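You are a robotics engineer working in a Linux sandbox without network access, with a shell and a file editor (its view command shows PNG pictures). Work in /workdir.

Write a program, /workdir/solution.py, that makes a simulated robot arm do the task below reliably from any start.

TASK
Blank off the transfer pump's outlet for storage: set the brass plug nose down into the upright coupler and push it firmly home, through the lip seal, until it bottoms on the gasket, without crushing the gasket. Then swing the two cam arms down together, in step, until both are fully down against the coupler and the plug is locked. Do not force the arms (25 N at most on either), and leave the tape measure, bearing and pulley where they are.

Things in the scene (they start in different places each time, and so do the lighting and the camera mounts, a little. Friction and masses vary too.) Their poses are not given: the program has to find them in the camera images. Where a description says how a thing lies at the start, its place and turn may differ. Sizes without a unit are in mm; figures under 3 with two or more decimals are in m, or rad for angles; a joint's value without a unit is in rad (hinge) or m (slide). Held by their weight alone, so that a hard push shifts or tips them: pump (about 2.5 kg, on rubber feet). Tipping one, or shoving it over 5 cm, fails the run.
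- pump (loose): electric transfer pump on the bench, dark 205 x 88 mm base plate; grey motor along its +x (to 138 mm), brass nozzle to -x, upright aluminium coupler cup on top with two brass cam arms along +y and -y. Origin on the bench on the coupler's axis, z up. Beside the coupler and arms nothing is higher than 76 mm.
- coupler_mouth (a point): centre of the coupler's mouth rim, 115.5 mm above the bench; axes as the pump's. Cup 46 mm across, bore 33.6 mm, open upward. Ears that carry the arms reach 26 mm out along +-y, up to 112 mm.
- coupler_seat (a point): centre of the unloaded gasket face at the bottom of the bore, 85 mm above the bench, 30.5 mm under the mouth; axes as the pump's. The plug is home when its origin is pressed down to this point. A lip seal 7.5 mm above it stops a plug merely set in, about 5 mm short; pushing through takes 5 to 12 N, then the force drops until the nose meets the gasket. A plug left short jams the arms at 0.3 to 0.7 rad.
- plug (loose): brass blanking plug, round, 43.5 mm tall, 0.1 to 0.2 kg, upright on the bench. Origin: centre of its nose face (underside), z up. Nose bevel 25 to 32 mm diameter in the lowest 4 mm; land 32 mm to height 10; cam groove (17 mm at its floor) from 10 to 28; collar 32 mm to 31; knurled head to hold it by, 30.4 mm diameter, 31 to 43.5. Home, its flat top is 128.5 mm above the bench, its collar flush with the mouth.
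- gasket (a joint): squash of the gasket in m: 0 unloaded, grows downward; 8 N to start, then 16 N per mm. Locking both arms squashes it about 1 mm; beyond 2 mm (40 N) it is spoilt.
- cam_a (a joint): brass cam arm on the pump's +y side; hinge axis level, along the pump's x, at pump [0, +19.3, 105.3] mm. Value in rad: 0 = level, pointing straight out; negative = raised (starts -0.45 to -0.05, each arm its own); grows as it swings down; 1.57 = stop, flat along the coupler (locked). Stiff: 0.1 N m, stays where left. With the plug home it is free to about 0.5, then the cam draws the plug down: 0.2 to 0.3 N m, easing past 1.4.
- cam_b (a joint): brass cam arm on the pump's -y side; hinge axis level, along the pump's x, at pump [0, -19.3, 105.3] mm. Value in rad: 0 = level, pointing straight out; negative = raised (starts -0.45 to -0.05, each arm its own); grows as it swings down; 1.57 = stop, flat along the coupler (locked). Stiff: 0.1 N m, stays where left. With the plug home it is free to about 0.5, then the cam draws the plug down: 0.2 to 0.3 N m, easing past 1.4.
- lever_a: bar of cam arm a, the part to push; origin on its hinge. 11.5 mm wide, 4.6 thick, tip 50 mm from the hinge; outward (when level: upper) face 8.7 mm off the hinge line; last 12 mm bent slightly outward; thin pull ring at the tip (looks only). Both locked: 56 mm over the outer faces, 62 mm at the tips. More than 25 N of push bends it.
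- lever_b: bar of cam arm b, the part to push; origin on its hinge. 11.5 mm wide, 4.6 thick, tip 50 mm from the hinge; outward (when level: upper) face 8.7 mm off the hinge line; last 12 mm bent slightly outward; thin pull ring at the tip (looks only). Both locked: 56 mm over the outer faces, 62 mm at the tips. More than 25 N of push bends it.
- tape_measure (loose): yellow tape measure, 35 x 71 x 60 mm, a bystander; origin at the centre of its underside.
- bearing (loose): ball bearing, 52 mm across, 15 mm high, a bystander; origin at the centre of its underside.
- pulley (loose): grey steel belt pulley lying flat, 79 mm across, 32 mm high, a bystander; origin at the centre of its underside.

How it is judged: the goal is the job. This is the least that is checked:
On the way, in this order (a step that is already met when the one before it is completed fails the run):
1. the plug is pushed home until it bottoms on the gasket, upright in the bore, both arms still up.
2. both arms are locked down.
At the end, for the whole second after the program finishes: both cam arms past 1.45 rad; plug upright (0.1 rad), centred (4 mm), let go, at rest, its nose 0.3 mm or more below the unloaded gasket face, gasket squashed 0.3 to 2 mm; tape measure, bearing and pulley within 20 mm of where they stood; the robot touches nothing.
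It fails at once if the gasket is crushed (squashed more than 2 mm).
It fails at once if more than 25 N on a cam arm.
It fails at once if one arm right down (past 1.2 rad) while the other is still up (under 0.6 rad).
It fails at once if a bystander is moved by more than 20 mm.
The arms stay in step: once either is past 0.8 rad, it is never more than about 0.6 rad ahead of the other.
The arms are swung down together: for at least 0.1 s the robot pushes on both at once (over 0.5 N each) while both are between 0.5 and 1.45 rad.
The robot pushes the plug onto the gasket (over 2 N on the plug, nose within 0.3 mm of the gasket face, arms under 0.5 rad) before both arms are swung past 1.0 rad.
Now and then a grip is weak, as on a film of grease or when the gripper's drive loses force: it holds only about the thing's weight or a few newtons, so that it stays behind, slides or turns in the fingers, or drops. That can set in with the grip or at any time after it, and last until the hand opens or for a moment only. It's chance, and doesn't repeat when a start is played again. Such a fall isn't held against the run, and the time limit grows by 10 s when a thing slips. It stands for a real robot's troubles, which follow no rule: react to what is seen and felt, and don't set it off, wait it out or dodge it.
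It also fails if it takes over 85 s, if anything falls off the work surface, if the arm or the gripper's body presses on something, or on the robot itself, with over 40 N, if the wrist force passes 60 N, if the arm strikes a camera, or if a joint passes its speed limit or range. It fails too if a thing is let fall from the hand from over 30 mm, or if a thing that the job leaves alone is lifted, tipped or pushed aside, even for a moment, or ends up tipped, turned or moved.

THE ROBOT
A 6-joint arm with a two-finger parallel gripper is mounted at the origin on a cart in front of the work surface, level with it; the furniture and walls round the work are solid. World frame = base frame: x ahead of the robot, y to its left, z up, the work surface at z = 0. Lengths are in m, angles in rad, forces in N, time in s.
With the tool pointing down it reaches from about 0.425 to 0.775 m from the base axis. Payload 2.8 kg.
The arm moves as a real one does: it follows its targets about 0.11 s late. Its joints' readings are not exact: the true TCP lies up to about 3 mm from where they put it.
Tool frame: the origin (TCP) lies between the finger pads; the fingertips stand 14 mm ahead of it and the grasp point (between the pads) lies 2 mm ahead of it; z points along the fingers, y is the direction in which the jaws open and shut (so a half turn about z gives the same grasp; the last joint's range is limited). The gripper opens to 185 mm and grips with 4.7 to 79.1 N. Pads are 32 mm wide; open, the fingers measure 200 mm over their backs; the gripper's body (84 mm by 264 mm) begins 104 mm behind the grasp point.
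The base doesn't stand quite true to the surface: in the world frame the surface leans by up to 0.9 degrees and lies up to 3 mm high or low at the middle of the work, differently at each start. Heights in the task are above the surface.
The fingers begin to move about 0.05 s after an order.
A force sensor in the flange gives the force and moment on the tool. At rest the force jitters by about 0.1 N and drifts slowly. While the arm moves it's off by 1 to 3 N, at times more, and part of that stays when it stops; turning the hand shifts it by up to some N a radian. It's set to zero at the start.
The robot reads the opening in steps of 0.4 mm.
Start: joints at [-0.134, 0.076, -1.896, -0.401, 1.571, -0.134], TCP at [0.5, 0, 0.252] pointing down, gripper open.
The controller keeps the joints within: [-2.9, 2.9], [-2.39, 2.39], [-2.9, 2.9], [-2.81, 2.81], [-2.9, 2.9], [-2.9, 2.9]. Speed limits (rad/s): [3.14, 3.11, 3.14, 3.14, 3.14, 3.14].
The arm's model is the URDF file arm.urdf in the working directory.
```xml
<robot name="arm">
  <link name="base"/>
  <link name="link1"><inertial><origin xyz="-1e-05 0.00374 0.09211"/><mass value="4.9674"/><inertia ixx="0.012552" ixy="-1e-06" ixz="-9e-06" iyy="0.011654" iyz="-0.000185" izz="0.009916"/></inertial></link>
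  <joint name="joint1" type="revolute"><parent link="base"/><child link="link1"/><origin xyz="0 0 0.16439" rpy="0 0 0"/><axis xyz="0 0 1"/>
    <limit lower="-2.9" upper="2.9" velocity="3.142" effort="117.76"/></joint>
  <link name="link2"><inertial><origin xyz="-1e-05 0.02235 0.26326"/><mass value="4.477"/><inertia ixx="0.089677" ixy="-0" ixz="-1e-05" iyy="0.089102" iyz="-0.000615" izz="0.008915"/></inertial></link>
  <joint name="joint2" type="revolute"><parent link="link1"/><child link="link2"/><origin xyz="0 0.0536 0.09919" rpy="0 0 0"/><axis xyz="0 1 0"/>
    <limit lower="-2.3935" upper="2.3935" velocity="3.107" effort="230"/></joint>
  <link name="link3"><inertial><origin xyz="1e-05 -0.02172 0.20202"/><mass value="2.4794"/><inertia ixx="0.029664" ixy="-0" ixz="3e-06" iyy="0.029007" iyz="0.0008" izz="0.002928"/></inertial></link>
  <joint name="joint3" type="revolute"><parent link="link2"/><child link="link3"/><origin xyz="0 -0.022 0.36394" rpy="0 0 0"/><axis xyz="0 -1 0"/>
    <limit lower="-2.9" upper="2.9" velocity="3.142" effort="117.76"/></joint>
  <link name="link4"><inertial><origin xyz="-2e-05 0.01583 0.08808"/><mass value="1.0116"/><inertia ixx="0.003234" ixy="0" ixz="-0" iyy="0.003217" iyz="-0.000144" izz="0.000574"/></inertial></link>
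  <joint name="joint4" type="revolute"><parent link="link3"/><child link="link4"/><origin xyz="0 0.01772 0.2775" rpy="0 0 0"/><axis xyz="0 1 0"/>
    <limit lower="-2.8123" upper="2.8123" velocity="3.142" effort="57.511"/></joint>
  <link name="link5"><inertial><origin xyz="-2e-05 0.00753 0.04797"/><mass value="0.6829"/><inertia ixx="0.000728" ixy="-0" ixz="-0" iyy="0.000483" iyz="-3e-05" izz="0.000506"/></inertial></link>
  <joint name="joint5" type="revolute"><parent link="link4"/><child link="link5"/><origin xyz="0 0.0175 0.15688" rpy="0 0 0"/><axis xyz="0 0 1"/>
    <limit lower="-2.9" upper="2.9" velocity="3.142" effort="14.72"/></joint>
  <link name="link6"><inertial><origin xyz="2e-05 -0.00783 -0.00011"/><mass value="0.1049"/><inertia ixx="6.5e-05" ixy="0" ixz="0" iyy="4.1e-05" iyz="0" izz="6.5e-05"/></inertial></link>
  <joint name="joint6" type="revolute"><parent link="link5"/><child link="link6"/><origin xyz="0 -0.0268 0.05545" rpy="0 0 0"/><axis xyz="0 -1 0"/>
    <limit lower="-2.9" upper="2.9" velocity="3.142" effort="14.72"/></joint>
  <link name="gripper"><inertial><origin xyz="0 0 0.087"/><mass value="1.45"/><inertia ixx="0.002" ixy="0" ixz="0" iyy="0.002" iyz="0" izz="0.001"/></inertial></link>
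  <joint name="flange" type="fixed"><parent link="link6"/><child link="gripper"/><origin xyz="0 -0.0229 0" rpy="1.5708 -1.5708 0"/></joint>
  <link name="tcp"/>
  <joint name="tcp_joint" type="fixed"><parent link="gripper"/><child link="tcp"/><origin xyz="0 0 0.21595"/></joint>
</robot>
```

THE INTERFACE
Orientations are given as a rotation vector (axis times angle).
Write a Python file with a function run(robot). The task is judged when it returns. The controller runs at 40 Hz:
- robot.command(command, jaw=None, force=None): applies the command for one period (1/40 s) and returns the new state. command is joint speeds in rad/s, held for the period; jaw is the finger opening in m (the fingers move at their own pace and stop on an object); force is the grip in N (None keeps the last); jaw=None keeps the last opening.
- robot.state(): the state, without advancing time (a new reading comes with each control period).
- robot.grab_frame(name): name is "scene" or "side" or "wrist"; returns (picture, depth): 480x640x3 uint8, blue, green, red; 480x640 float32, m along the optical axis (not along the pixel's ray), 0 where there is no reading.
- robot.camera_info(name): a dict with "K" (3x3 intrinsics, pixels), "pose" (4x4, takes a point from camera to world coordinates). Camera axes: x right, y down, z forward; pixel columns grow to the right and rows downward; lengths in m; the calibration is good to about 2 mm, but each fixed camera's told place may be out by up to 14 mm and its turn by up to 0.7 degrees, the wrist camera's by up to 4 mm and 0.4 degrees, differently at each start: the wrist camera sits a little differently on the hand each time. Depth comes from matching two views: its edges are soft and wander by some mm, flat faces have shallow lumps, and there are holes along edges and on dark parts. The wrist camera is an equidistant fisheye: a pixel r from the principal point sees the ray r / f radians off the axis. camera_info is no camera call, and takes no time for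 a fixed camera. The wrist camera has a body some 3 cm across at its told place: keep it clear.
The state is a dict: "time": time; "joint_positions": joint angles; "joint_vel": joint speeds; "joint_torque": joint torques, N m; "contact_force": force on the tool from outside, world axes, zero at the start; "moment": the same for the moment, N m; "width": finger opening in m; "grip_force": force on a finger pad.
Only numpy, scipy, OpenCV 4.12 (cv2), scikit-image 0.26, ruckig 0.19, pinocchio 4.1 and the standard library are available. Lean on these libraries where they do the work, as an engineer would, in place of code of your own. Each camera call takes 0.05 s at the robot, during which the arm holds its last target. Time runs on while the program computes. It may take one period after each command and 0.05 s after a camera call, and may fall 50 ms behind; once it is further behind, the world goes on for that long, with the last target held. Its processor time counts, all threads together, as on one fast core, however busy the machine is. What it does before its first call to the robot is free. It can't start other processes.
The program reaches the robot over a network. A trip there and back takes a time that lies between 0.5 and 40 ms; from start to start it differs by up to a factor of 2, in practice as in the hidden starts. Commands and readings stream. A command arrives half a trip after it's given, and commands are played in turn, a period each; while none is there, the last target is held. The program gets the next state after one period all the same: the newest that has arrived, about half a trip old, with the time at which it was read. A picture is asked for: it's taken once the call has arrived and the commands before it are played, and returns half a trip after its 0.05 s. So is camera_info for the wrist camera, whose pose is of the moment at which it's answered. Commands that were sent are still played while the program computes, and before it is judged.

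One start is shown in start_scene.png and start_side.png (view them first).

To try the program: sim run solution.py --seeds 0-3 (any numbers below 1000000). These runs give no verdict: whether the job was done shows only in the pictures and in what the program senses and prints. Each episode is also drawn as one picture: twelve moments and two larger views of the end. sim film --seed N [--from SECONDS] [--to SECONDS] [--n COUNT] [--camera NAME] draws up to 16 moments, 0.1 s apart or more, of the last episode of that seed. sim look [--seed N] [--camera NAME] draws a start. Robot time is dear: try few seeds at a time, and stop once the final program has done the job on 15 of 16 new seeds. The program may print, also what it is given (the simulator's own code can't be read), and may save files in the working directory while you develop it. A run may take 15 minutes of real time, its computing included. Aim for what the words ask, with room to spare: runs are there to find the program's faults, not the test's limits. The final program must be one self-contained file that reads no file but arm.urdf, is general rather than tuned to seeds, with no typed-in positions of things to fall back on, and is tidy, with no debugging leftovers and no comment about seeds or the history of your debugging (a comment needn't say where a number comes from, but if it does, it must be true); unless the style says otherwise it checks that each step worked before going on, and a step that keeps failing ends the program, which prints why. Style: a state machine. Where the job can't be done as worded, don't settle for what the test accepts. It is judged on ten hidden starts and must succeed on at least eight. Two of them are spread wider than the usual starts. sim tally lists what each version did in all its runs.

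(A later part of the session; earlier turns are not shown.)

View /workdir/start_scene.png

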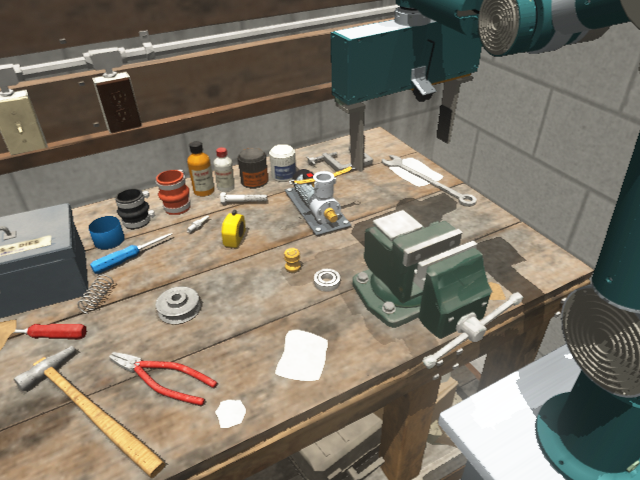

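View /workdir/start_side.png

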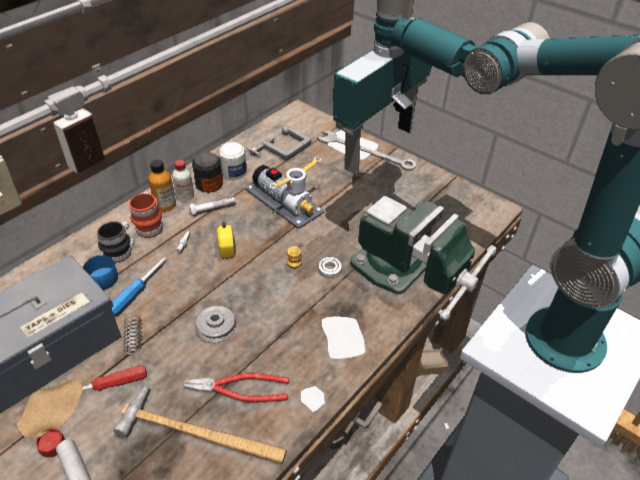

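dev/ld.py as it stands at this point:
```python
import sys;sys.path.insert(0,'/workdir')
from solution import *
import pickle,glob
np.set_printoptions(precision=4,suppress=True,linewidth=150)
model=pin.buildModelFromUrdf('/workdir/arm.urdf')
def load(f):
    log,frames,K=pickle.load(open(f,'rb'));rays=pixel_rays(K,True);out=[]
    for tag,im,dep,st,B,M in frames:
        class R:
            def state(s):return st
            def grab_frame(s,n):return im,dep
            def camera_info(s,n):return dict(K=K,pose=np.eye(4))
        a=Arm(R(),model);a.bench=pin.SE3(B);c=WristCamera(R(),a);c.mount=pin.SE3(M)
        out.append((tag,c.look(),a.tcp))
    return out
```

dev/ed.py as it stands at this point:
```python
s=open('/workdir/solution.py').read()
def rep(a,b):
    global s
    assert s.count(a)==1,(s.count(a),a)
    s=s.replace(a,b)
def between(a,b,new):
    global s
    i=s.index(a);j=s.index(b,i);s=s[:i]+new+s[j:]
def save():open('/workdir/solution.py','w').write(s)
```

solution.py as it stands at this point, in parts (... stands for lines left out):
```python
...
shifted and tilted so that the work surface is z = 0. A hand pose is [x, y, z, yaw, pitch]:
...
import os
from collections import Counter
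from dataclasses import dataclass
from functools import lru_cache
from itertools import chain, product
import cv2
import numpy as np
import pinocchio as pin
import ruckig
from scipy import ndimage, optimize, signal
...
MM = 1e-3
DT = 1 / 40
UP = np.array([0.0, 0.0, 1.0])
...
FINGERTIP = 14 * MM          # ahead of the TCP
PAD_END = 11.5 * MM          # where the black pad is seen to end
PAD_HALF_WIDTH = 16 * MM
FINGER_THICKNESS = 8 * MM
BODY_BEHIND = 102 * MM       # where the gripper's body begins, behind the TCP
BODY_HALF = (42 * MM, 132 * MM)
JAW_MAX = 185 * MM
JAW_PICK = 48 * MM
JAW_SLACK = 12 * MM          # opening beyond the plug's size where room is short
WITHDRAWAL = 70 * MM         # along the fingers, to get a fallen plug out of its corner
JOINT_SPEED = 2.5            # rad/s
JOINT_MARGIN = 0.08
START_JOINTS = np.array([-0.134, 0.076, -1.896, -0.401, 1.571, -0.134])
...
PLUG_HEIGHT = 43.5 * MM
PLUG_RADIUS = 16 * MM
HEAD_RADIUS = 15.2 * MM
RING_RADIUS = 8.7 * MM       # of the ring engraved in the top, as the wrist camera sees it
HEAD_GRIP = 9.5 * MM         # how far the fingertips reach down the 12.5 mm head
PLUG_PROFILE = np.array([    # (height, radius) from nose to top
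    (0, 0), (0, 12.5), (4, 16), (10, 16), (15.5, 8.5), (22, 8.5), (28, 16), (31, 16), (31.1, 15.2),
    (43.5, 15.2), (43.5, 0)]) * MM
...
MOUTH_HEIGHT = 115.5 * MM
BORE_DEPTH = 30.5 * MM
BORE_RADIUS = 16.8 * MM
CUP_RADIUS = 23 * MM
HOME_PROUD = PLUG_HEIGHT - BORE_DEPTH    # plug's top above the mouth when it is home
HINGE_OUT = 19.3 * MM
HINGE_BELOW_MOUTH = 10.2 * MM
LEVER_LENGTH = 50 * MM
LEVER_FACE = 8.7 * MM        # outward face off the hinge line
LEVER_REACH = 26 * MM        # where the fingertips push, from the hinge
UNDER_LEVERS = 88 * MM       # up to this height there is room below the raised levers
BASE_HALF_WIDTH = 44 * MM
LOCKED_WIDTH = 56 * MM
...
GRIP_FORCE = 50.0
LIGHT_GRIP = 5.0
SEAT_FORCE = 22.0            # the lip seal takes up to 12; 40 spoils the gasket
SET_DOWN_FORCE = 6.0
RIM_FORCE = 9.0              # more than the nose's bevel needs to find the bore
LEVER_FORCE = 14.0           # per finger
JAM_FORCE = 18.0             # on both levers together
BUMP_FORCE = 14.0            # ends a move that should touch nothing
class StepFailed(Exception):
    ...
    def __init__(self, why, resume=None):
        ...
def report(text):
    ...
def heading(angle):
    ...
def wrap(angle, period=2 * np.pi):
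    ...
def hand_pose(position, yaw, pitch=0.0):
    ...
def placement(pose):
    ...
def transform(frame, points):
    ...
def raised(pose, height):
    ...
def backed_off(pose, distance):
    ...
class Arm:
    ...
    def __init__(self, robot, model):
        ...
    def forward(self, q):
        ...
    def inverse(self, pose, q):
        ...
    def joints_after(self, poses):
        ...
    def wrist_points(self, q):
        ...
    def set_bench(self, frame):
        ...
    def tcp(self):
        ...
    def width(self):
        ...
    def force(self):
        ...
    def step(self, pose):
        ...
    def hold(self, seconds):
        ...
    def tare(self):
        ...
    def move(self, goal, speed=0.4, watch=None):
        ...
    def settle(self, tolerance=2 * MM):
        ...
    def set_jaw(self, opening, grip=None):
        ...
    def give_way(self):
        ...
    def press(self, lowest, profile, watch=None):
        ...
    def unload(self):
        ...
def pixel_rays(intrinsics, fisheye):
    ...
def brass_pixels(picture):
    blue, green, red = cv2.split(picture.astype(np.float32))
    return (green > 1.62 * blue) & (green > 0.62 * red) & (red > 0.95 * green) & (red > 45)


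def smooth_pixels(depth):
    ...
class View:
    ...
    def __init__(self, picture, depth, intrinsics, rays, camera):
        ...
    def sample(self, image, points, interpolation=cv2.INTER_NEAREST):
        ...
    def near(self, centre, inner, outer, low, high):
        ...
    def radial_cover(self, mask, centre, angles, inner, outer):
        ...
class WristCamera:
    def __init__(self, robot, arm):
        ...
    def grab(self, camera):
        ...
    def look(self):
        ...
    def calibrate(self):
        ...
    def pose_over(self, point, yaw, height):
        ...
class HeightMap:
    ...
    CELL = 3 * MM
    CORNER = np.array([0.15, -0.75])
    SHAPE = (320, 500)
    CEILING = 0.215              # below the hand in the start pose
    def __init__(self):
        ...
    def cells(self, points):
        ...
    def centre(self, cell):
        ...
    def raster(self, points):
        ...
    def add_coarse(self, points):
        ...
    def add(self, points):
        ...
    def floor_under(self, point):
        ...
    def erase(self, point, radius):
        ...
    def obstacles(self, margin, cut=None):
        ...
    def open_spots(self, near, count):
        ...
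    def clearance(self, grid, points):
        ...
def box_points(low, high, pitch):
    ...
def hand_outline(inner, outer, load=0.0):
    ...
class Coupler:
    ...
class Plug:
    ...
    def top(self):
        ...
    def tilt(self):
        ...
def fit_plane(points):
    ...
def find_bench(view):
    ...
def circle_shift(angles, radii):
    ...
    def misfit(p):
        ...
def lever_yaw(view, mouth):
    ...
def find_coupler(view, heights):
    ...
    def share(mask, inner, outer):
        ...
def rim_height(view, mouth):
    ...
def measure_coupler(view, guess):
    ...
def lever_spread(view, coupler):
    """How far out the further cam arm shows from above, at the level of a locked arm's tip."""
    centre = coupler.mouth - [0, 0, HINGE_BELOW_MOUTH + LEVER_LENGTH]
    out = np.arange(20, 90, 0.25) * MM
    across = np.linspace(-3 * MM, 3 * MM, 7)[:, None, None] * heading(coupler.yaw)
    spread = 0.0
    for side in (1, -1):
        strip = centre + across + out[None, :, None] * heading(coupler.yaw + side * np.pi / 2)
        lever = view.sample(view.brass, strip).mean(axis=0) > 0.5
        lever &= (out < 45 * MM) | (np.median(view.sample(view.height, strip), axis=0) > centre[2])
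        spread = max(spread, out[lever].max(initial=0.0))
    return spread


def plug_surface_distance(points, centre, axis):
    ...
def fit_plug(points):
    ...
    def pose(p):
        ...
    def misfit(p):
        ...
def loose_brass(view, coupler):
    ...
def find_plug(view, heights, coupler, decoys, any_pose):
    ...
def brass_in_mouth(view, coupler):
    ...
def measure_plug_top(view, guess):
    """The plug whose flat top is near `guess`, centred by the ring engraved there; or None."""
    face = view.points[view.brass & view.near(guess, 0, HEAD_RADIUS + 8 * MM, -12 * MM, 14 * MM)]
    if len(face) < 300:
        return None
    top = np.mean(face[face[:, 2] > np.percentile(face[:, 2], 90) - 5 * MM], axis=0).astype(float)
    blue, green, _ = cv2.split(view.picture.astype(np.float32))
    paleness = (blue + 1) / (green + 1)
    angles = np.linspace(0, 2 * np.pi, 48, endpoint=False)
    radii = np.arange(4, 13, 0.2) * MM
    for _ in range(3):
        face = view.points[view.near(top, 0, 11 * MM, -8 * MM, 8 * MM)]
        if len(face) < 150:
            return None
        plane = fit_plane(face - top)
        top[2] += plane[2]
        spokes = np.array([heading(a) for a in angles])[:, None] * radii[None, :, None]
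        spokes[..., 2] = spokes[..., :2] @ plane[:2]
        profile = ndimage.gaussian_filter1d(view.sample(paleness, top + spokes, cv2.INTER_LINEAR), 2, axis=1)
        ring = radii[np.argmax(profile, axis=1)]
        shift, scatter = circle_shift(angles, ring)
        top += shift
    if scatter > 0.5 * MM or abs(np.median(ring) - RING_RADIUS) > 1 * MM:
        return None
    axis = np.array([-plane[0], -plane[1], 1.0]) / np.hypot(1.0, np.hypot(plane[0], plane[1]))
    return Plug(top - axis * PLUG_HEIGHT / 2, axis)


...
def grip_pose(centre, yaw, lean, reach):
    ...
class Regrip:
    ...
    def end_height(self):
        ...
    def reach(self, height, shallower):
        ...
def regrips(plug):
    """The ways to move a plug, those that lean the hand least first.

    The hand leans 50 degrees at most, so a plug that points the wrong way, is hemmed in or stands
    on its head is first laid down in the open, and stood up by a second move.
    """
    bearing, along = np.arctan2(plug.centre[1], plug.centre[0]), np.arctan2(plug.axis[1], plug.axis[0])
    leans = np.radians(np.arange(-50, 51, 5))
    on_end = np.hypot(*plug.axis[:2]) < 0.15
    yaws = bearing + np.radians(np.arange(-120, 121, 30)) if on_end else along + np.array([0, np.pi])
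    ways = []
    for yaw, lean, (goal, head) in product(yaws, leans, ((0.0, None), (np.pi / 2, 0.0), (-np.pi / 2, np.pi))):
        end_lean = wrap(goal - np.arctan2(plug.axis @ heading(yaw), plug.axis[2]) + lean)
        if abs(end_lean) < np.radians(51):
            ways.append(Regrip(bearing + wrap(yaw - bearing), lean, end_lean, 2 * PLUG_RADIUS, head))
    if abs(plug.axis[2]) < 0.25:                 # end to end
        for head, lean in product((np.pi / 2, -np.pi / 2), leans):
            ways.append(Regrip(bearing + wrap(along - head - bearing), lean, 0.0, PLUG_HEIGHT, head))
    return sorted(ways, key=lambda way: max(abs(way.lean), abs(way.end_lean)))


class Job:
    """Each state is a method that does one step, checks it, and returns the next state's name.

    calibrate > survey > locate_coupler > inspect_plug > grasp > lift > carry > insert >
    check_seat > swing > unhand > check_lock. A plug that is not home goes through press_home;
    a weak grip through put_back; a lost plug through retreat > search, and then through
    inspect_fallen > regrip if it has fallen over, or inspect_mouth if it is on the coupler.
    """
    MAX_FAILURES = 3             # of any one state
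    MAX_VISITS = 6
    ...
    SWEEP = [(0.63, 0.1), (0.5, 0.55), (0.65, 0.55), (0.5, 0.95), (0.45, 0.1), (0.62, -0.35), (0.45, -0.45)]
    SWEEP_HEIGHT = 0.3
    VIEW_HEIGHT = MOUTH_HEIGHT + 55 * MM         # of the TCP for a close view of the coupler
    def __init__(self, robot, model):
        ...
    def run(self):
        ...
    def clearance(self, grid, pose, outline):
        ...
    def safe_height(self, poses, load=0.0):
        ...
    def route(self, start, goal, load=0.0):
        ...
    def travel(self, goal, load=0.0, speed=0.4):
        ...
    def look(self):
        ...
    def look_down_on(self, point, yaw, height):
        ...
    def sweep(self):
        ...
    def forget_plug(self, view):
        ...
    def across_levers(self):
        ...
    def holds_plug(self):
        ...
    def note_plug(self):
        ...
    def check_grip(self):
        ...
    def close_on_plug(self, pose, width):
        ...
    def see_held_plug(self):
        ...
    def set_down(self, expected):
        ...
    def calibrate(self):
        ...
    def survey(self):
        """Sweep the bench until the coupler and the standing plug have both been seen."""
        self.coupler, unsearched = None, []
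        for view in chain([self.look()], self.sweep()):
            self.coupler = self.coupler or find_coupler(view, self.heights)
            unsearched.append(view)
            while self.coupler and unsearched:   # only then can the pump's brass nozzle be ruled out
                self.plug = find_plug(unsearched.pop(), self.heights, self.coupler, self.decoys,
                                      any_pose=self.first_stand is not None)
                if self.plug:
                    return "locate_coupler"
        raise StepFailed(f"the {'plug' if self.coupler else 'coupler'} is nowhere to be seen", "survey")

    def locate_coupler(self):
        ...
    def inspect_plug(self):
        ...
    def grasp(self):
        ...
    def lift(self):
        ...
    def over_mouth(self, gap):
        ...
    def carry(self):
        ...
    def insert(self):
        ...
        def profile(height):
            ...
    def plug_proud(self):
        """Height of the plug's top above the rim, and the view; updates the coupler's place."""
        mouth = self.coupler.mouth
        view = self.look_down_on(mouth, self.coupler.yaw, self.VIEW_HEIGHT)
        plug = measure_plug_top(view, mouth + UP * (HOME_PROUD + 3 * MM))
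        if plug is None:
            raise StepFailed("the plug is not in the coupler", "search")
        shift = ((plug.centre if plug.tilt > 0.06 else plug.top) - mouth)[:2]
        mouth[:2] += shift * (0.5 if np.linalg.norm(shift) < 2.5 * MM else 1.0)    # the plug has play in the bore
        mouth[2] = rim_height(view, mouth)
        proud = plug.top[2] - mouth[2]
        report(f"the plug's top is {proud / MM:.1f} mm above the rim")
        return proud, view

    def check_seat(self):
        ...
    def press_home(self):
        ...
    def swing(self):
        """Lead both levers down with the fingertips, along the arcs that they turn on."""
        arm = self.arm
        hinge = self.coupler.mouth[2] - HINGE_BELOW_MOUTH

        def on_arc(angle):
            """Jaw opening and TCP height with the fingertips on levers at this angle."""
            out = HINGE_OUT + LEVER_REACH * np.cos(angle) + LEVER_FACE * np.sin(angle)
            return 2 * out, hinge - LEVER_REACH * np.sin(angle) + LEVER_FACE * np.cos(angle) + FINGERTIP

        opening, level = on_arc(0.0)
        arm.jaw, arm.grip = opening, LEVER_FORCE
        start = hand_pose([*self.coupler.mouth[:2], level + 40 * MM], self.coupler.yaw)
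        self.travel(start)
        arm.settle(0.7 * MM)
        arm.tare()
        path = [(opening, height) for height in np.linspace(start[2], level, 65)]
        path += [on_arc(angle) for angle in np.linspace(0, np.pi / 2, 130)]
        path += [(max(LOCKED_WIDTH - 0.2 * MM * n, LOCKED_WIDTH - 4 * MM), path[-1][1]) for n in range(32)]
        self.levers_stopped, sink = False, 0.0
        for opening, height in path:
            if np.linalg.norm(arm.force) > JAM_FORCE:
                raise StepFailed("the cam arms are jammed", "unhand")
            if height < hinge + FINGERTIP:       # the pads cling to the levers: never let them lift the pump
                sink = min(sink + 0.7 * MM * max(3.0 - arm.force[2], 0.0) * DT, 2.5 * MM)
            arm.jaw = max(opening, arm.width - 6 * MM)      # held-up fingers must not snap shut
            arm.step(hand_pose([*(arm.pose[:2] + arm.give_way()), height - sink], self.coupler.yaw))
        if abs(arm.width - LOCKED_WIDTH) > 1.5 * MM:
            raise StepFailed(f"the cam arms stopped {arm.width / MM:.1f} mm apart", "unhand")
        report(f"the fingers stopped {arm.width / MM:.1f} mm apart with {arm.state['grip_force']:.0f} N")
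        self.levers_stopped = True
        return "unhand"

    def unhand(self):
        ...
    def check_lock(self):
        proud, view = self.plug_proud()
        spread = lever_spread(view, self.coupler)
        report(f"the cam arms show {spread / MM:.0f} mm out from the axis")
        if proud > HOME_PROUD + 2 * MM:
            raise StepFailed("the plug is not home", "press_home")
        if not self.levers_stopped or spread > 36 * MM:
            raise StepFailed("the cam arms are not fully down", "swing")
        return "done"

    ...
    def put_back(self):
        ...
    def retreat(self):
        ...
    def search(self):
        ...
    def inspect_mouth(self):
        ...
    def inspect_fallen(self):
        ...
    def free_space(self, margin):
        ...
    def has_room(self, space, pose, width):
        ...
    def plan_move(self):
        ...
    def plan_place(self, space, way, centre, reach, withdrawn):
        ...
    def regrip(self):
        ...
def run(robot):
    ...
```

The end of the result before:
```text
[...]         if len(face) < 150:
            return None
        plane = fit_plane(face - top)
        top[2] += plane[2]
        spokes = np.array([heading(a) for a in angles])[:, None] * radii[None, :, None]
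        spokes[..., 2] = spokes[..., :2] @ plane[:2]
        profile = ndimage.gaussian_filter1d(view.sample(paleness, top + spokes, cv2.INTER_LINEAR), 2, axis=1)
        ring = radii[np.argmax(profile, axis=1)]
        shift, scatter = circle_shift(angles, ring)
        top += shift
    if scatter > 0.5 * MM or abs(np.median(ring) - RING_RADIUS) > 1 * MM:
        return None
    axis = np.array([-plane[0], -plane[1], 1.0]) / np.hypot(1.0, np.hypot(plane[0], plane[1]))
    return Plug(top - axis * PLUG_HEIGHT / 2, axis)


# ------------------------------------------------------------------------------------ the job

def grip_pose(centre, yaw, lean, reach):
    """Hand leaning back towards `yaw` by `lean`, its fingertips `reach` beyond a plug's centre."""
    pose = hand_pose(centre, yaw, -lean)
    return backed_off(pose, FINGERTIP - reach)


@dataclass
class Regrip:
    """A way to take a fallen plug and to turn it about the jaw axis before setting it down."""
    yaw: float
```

```bash
cd /workdir/dev; cat > o11.py <<'E'
from ld import *
R=[]
for f in sorted(glob.glob('/workdir/dev/r_*.pkl'))[2:]:
    for tag,v,T in load(f):
        if tag in('inspect_plug','grasp','check_seat','check_lock','lift','carry'):
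            c=v.camera.translation.copy();c[2]=.0435 if tag in('inspect_plug','grasp') else .129
            if tag in('lift','carry'):c=T.act(UP*.0045)
            m=v.near(c,0,.013,-.005,.006)
            if m.sum()>300:
                p=v.picture[m].astype(float);u=np.linspace(-.03,.03,300);P=c+u[:,None,None]*-T.rotation[:,0]+u[None,:,None]*T.rotation[:,1]
                R.append((np.percentile(p[:,1]/p[:,0],35),v.sample(v.picture,P,1).astype('u1'),tag,np.median(p,0)))
R.sort(key=lambda r:r[0]);print([(r[2],r[3]) for r in R[:6]]);cv2.imwrite('/workdir/m.png',np.hstack([r[1] for r in R[:6]]))
E
python o11.py
```

View /workdir/m.png

```text
[('grasp', array([151., 254., 254.])), ('check_lock', array([129., 238., 255.])), ('check_seat', array([128., 239., 255.])), ('check_seat', array([124., 235., 255.])), ('check_seat', array([131., 247., 245.])), ('check_lock', array([131., 248., 245.]))]
```

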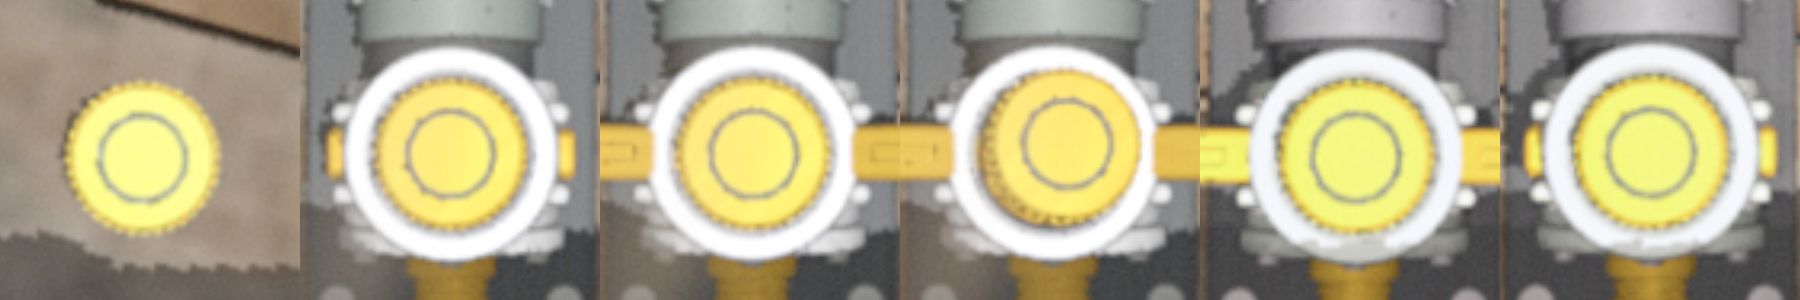

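```bash
cd /workdir/dev; cp ../solution.py prev.py; python - <<'E'
from ed import *
rep('''    return (green > 1.62 * blue) & (green > 0.62 * red) & (red > 0.95 * green) & (red > 45)''',
'''    yellow = (green > 1.58 * blue) | ((green > 235) & (green > blue + 45))       # paler in glare
    return yellow & (green > 0.62 * red) & (red > 0.88 * green) & (red > 45)''')
rep('''    paleness = (blue + 1) / (green + 1)
''','''    lines = cv2.morphologyEx(green - blue, cv2.MORPH_BLACKHAT, np.ones((7, 7), np.uint8))
''')
rep("view.sample(paleness,","view.sample(lines,")
rep("(out < 45 * MM) |","(out < 37 * MM) |")
save()
E
cat > o12.py <<'E'
from ld import *
import prev,solution
D=[];bad=0;SP=[];SV=[]
for f in sorted(glob.glob('/workdir/dev/r_*.pkl'))[2:]:
    V=load(f);cp=None
    for tag,v,T in V:
        if tag=='locate_coupler':
            cp=find_coupler(v,HeightMap())
            if cp is None:print('no coupler',f)
        if tag in('inspect_plug','grasp','check_seat','check_lock','lift','carry'):
            c=v.camera.translation.copy();c[2]=.0435 if tag in('inspect_plug','grasp') else .131
            if tag in('lift','carry'):c=T.act(UP*.0045)
            a=measure_plug_top(v,c);b=prev.measure_plug_top(v,c)
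            if (a is None)!=(b is None):print('differ',f,tag,a,b)
            elif a:D.append(np.linalg.norm(a.top-b.top))
            if tag=='check_lock':SP.append(lever_spread(v,Coupler(a.top-UP*.0125,cp.yaw)))
print(len(D),max(D),np.round(np.sort(SP)*1e3,1))
E
python o12.py
```

```text
166 4.3772887107475484e-05 [32.2 32.5 32.5 32.5 32.5 32.5 32.8 32.8 32.8 32.8 32.8 32.8 32.8 32.8 33.  33.  33.  33.  33.2 33.2 33.2 33.2 33.5 42.8]
```

```bash
cd /workdir; md5sum solution.py; cat > dev/sum2.sh <<'E'
grep -vE "calibrate$|printed" | sed -e 's/(forces smoothed.*limit)//; s/^ *//; s/ s  /:/; s/the plug.s top is/proud/; s/ mm above the rim//; s/the fingers stopped/jaw/; s/the cam arms show/spread/; s/ mm out from the axis//' | awk '/^seed/{printf "\n"}{printf "%s | ",$0}'
E
sim run solution.py --seeds 100-107 | tee dev/final1.txt | sh dev/sum2.sh
```

```text
87c2020041ee54f610814d43f64ba3c7  solution.py

seed 100: ran (30.99 s) | peaks : {'wrist_N': 22.05, 'joint_speed': 0.66} | 0.1:survey | 0.6:locate_coupler | 2.0:inspect_plug | 3.1:grasp | 5.7:lift | 6.5:carry | 8.8:insert | pushed 31.2 mm in with 22 N | 18.8:check_seat | proud 13.6 | 20.3:swing | jaw 55.7 mm apart with 14 N | 27.2:unhand | 28.8:check_lock | proud 12.8 | spread 33 | The plug is home and both cam arms are locked. | 
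seed 101: ran (34.23 s) | peaks : {'wrist_N': 22.15, 'joint_speed': 0.64} | 0.1:survey | 0.7:locate_coupler | 2.4:inspect_plug | 4.7:grasp | 6.9:lift | 7.6:carry | 11.7:insert | pushed 30.9 mm in with 22 N | 21.9:check_seat | proud 13.6 | 23.5:swing | jaw 55.7 mm apart with 14 N | 30.4:unhand | 31.9:check_lock | proud 12.6 | spread 33 | The plug is home and both cam arms are locked. | 
seed 102: ran (30.91 s) | peaks : {'wrist_N': 21.79, 'joint_speed': 0.64} | 0.1:survey | 0.8:locate_coupler | 2.3:inspect_plug | 3.9:grasp | 5.9:lift | 6.7:carry | 9.0:insert | pushed 31.2 mm in with 23 N | 18.7:check_seat | proud 13.6 | 20.2:swing | jaw 55.7 mm apart with 14 N | 27.1:unhand | 28.6:check_lock | proud 12.5 | spread 33 | The plug is home and both cam arms are locked. | 
seed 103: ran (31.68 s) | peaks : {'wrist_N': 22.31, 'joint_speed': 0.67} | 0.1:survey | 0.7:locate_coupler | 2.5:inspect_plug | 4.2:grasp | 6.3:lift | 7.0:carry | 10.0:insert | pushed 31.1 mm in with 23 N | 19.5:check_seat | proud 13.7 | 21.0:swing | jaw 55.7 mm apart with 14 N | 27.9:unhand | 29.4:check_lock | proud 12.7 | spread 33 | The plug is home and both cam arms are locked. | 
seed 104: ran (32.39 s) | peaks : {'wrist_N': 21.68, 'joint_speed': 0.65} | 0.1:survey | 0.6:locate_coupler | 2.1:inspect_plug | 4.1:grasp | 6.2:lift | 6.9:carry | 10.2:insert | pushed 31.4 mm in with 22 N | 20.2:check_seat | proud 13.7 | 21.7:swing | jaw 55.7 mm apart with 14 N | 28.6:unhand | 30.1:check_lock | proud 12.6 | spread 32 | The plug is home and both cam arms are locked. | 
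seed 105: ran (30.32 s) | peaks : {'wrist_N': 21.38, 'joint_speed': 0.63} | 0.1:survey | 0.6:locate_coupler | 2.2:inspect_plug | 3.7:grasp | 5.8:lift | 6.5:carry | 8.7:insert | pushed 31.4 mm in with 22 N | 18.1:check_seat | proud 13.6 | 19.7:swing | jaw 55.7 mm apart with 14 N | 26.6:unhand | 28.1:check_lock | proud 12.6 | spread 32 | The plug is home and both cam arms are locked. | 
seed 106: ran (32.5 s) | peaks : {'wrist_N': 22.05, 'joint_speed': 0.7} | 0.1:survey | 0.8:locate_coupler | 2.4:inspect_plug | 4.3:grasp | 6.4:lift | 7.2:carry | 10.7:insert | pushed 31.2 mm in with 22 N | 20.4:check_seat | proud 13.5 | 21.9:swing | jaw 55.7 mm apart with 14 N | 28.8:unhand | 30.3:check_lock | proud 12.7 | spread 33 | The plug is home and both cam arms are locked. | 
seed 107: ran (31.5 s) | peaks : {'wrist_N': 22.5, 'joint_speed': 0.68} | 0.1:survey | 0.7:locate_coupler | 2.4:inspect_plug | 4.2:grasp | 6.3:lift | 7.0:carry | 10.1:insert | pushed 31.1 mm in with 23 N | 19.4:check_seat | proud 13.7 | 20.9:swing | jaw 55.7 mm apart with 14 N | 27.8:unhand | 29.3:check_lock | proud 12.8 | spread 32 | The plug is home and both cam arms are locked. | 
seed 100 drawn, picture: /workdir/pics/film_54_100.png | 
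seed 101 drawn, picture: /workdir/pics/film_54_101.png | 
seed 102 drawn, picture: /workdir/pics/film_54_102.png | 
seed 103 drawn, picture: /workdir/pics/film_54_103.png | 
seed 104 drawn, picture: /workdir/pics/film_54_104.png | 
seed 105 drawn, picture: /workdir/pics/film_54_105.png | 
seed 106 drawn, picture: /workdir/pics/film_54_106.png | 
seed 107 drawn, picture: /workdir/pics/film_54_107.png | 8 run |
```

```bash
cd /workdir; sim run solution.py --seeds 108-115 | tee dev/final2.txt | sh dev/sum2.sh; echo; sim film --seed 101 --from 24.5 --to 31.5 --n 12 --camera wrist
```

```text

seed 108: ran (32.12 s) | peaks : {'wrist_N': 22.59, 'joint_speed': 0.64} | 0.1:survey | 0.7:locate_coupler | 2.2:inspect_plug | 4.0:grasp | 6.1:lift | 6.8:carry | 10.0:insert | pushed 31.4 mm in with 23 N | 19.9:check_seat | proud 13.5 | 21.4:swing | jaw 55.7 mm apart with 14 N | 28.3:unhand | 29.8:check_lock | proud 12.7 | spread 32 | The plug is home and both cam arms are locked. | 
seed 109: ran (32.47 s) | peaks : {'wrist_N': 22.39, 'joint_speed': 0.64} | 0.1:survey | 0.7:locate_coupler | 2.4:inspect_plug | 4.4:grasp | 6.5:lift | 7.2:carry | 10.8:insert | pushed 31.3 mm in with 23 N | 20.2:check_seat | proud 13.4 | 21.7:swing | jaw 55.7 mm apart with 14 N | 28.6:unhand | 30.1:check_lock | proud 12.5 | spread 32 | The plug is home and both cam arms are locked. | 
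seed 110: ran (33.9 s) | peaks : {'wrist_N': 22.56, 'joint_speed': 0.68} | 0.1:survey | 0.8:locate_coupler | 2.4:inspect_plug | 4.7:grasp | 6.8:lift | 7.5:carry | 11.6:insert | pushed 31.0 mm in with 23 N | 21.7:check_seat | proud 13.6 | 23.2:swing | jaw 55.7 mm apart with 14 N | 30.1:unhand | 31.6:check_lock | proud 12.5 | spread 33 | The plug is home and both cam arms are locked. | 
seed 111: ran (31.42 s) | peaks : {'wrist_N': 23.05, 'joint_speed': 0.69} | 0.1:survey | 0.8:locate_coupler | 2.6:inspect_plug | 4.4:grasp | 6.5:lift | 7.2:carry | 10.0:insert | pushed 31.4 mm in with 23 N | 19.2:check_seat | proud 13.5 | 20.7:swing | jaw 55.7 mm apart with 14 N | 27.7:unhand | 29.2:check_lock | proud 12.7 | spread 33 | The plug is home and both cam arms are locked. | 
seed 112: ran (31.41 s) | peaks : {'wrist_N': 21.78, 'joint_speed': 0.65} | 0.1:survey | 0.7:locate_coupler | 2.1:inspect_plug | 3.8:grasp | 5.9:lift | 6.6:carry | 9.7:insert | pushed 31.2 mm in with 22 N | 19.1:check_seat | proud 13.7 | 20.7:swing | jaw 55.7 mm apart with 14 N | 27.6:unhand | 29.1:check_lock | proud 12.6 | spread 33 | The plug is home and both cam arms are locked. | 
seed 113: ran (31.84 s) | peaks : {'wrist_N': 23.0, 'joint_speed': 0.62} | 0.1:survey | 0.7:locate_coupler | 2.5:inspect_plug | 4.5:grasp | 6.6:lift | 7.3:carry | 10.7:insert | pushed 30.9 mm in with 23 N | 19.6:check_seat | proud 13.6 | 21.1:swing | jaw 55.7 mm apart with 14 N | 28.1:unhand | 29.6:check_lock | proud 12.8 | spread 32 | The plug is home and both cam arms are locked. | 
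seed 114: ran (32.48 s) | peaks : {'wrist_N': 22.33, 'joint_speed': 0.72} | 0.1:survey | 0.7:locate_coupler | 2.4:inspect_plug | 4.4:grasp | 6.5:lift | 7.2:carry | 10.9:insert | pushed 31.2 mm in with 22 N | 20.4:check_seat | proud 13.7 | 21.9:swing | jaw 55.7 mm apart with 14 N | 28.8:unhand | 30.3:check_lock | proud 12.7 | spread 33 | The plug is home and both cam arms are locked. | 
seed 115: ran (34.57 s) | peaks : {'wrist_N': 22.79, 'joint_speed': 0.74} | 0.1:survey | 3.1:locate_coupler | 4.9:inspect_plug | 6.8:grasp | 8.8:lift | 9.6:carry | 13.0:insert | pushed 31.3 mm in with 23 N | 22.3:check_seat | proud 13.6 | 23.9:swing | jaw 55.7 mm apart with 14 N | 30.8:unhand | 32.3:check_lock | proud 12.7 | spread 33 | The plug is home and both cam arms are locked. | 
seed 108 drawn, picture: /workdir/pics/film_62_108.png | 
seed 109 drawn, picture: /workdir/pics/film_62_109.png | 
seed 110 drawn, picture: /workdir/pics/film_62_110.png | 
seed 111 drawn, picture: /workdir/pics/film_62_111.png | 
seed 112 drawn, picture: /workdir/pics/film_62_112.png | 
seed 113 drawn, picture: /workdir/pics/film_62_113.png | 
seed 114 drawn, picture: /workdir/pics/film_62_114.png | 
seed 115 drawn, picture: /workdir/pics/film_62_115.png | 8 run | 
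picture: /workdir/pics/part_0_101.png
```

View /workdir/pics/part_0_101.png

```bash
cd /workdir; python -c "
import cv2,numpy as np,glob
a=[];b=[]
for s in range(100,116):
    im=cv2.imread(glob.glob(f'pics/film_*_{s}.png')[0]);f=im[60:200,30:240];l=im[450+60:450+200,930:1140]
    d=cv2.resize(np.hstack([f,l]),(480,160));w=cv2.resize(im[675+110:675+250,190:410],(251,160));a.append(np.hstack([d,w]))
cv2.imwrite('m.png',cv2.resize(np.vstack([np.hstack(a[i:i+2]) for i in range(0,16,2)]),None,fx=1.3,fy=1.3))"; sim tally | tail -8; md5sum solution.py; grep -nE "DBG|seed|print" solution.py
```

View /workdir/m.png

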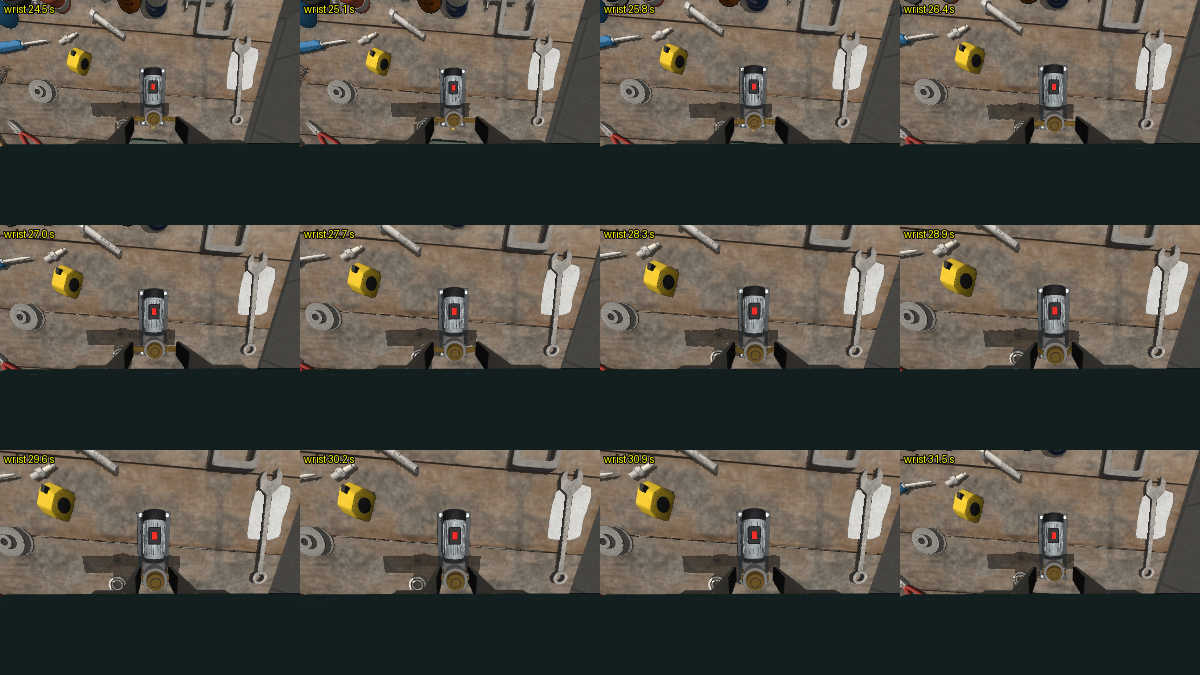

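```text
version 5, dev/wrap.py: 10 runs, on seeds 2-11; peak wrist force 23 N, highest fall 0 mm, largest shift of a thing to be left alone 0 mm
version 6, dev/w_drop0.py: 5 runs, on seeds 12-15; peak wrist force 0 N, highest fall 0 mm, largest shift of a thing to be left alone 0 mm
version 7, dev/w_drop0.py: 4 runs, on seeds 12-15; peak wrist force 4 N, highest fall 115 mm, largest shift of a thing to be left alone 0 mm
version 8, dev/d_mid.py: 9 runs, on seeds 13-17; peak wrist force 25 N, highest fall 126 mm, largest shift of a thing to be left alone 1 mm
version 9, dev/d_mouth.py: 3 runs, on seeds 18-20; peak wrist force 24 N, highest fall 23 mm, largest shift of a thing to be left alone 0 mm
version 10, dev/d_early.py: 3 runs, on seeds 21-22; peak wrist force 23 N, highest fall 101 mm, largest shift of a thing to be left alone 0 mm
version 11, dev/d_faults.py: 3 runs, on seeds 23-24; peak wrist force 25 N, highest fall 0 mm, largest shift of a thing to be left alone 0 mm
version 12, solution.py as it stands: 16 runs, on seeds 100-115; peak wrist force 23 N, highest fall 0 mm, largest shift of a thing to be left alone 0 mm
87c2020041ee54f610814d43f64ba3c7  solution.py
85:    print(" " * 11 + text)
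794:            print(f"{self.arm.state['time']:5.1f} s  {state}")
803:                    print(f"Giving up in '{state}': {failure}.")
807:        print("The plug is home and both cam arms are locked.")
```

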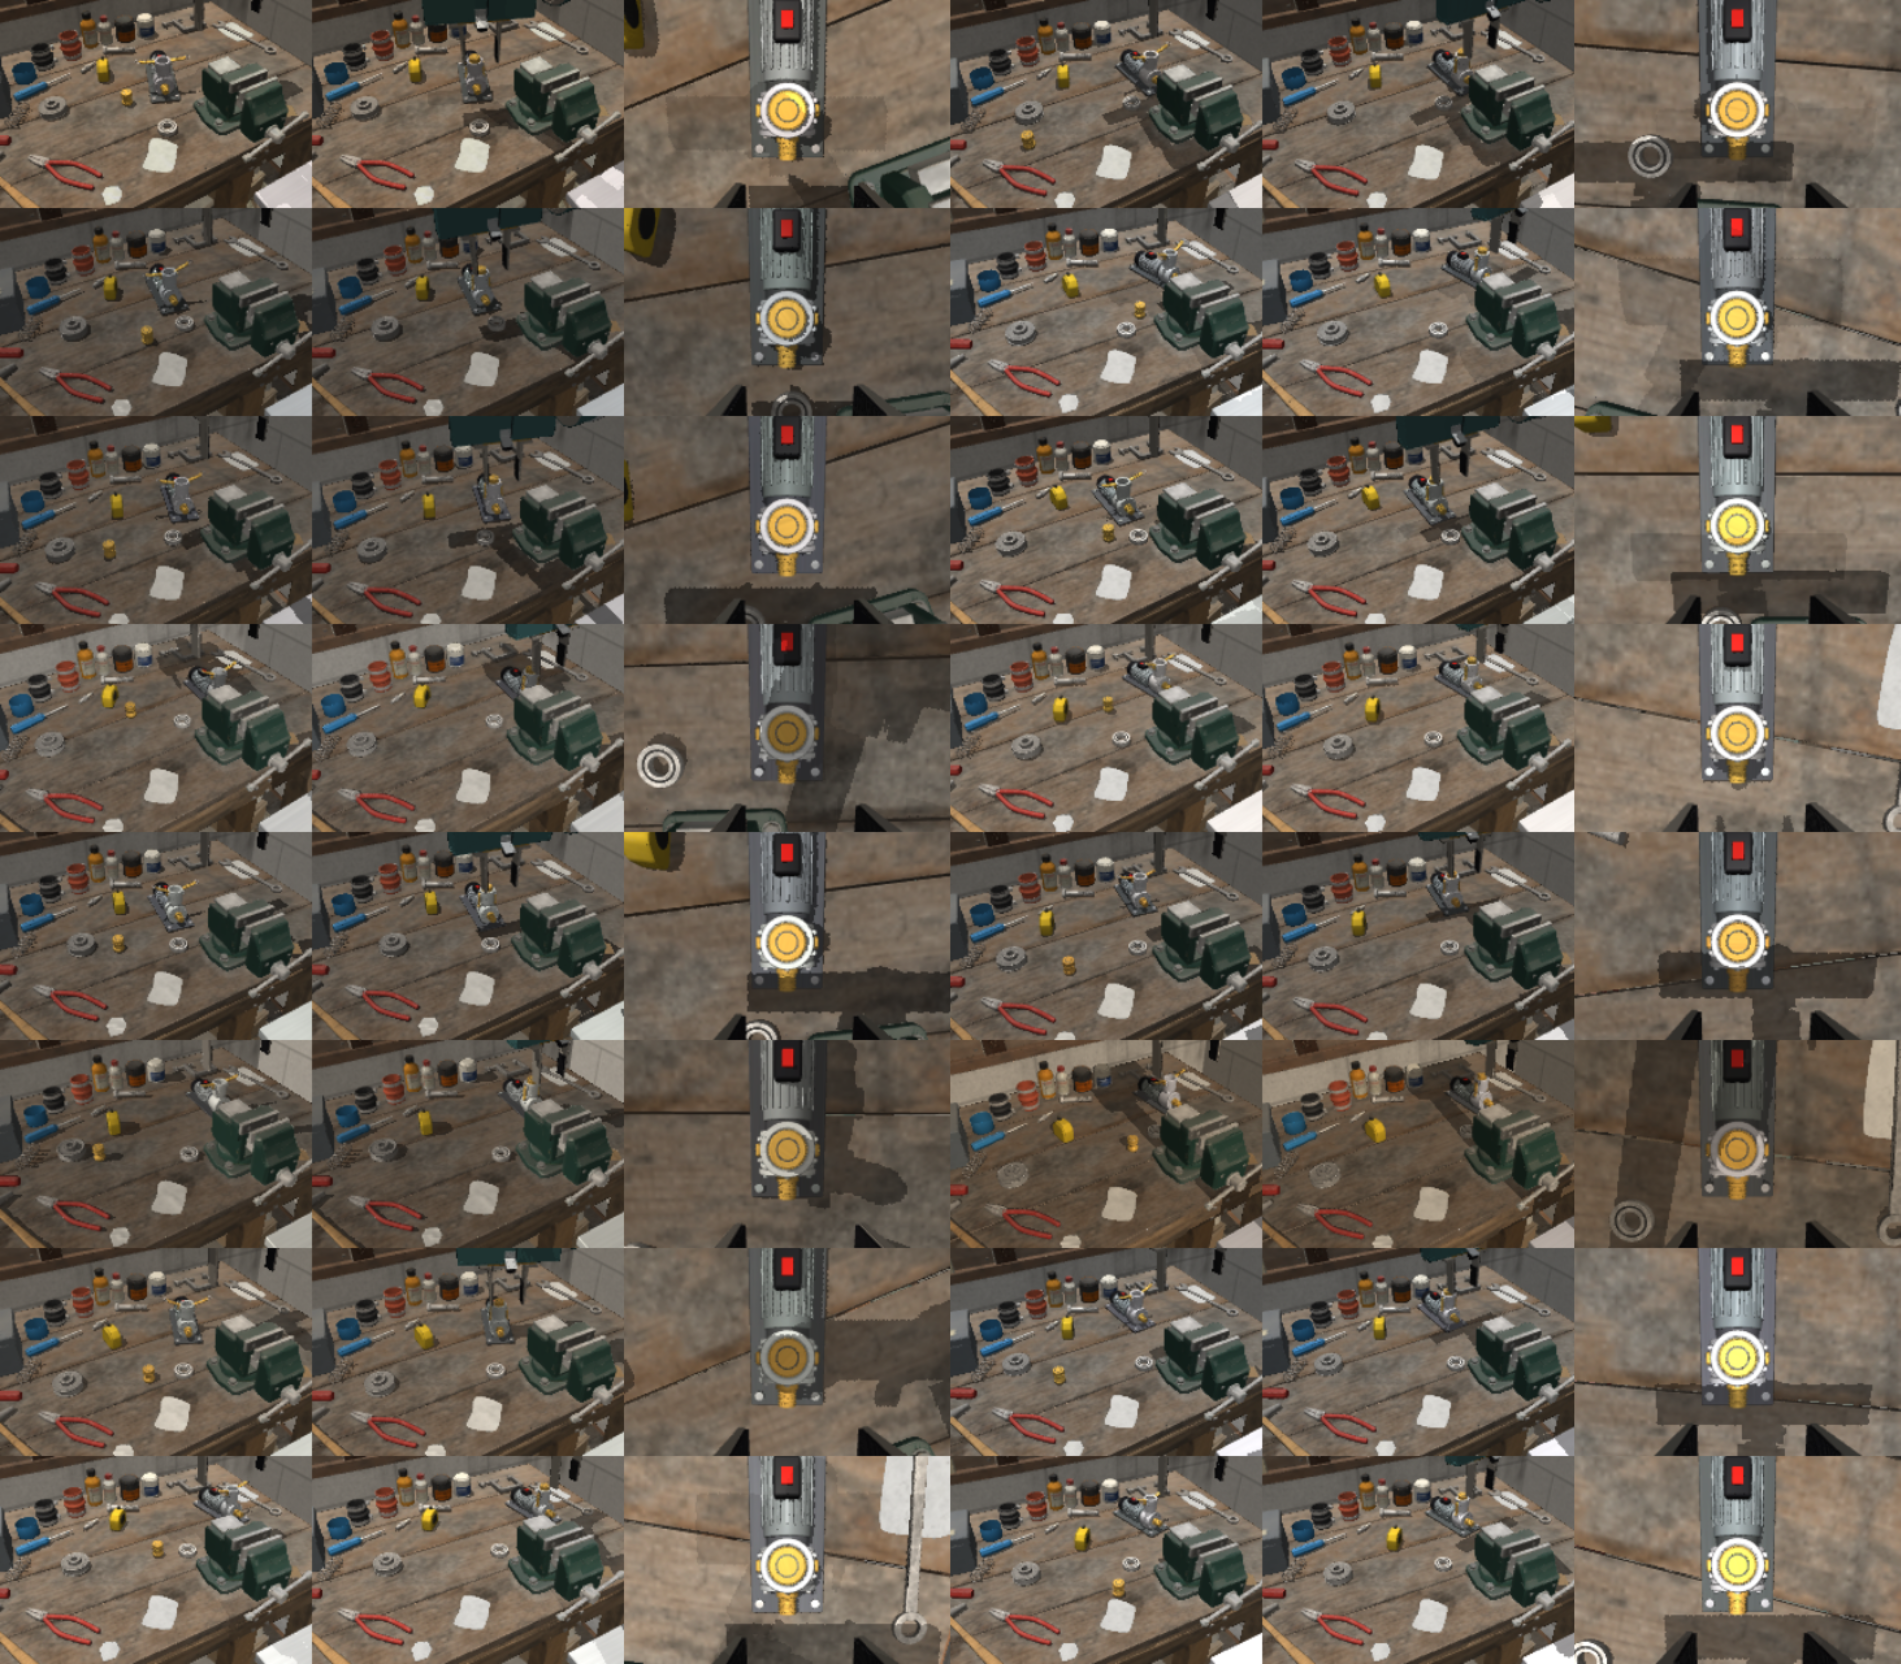

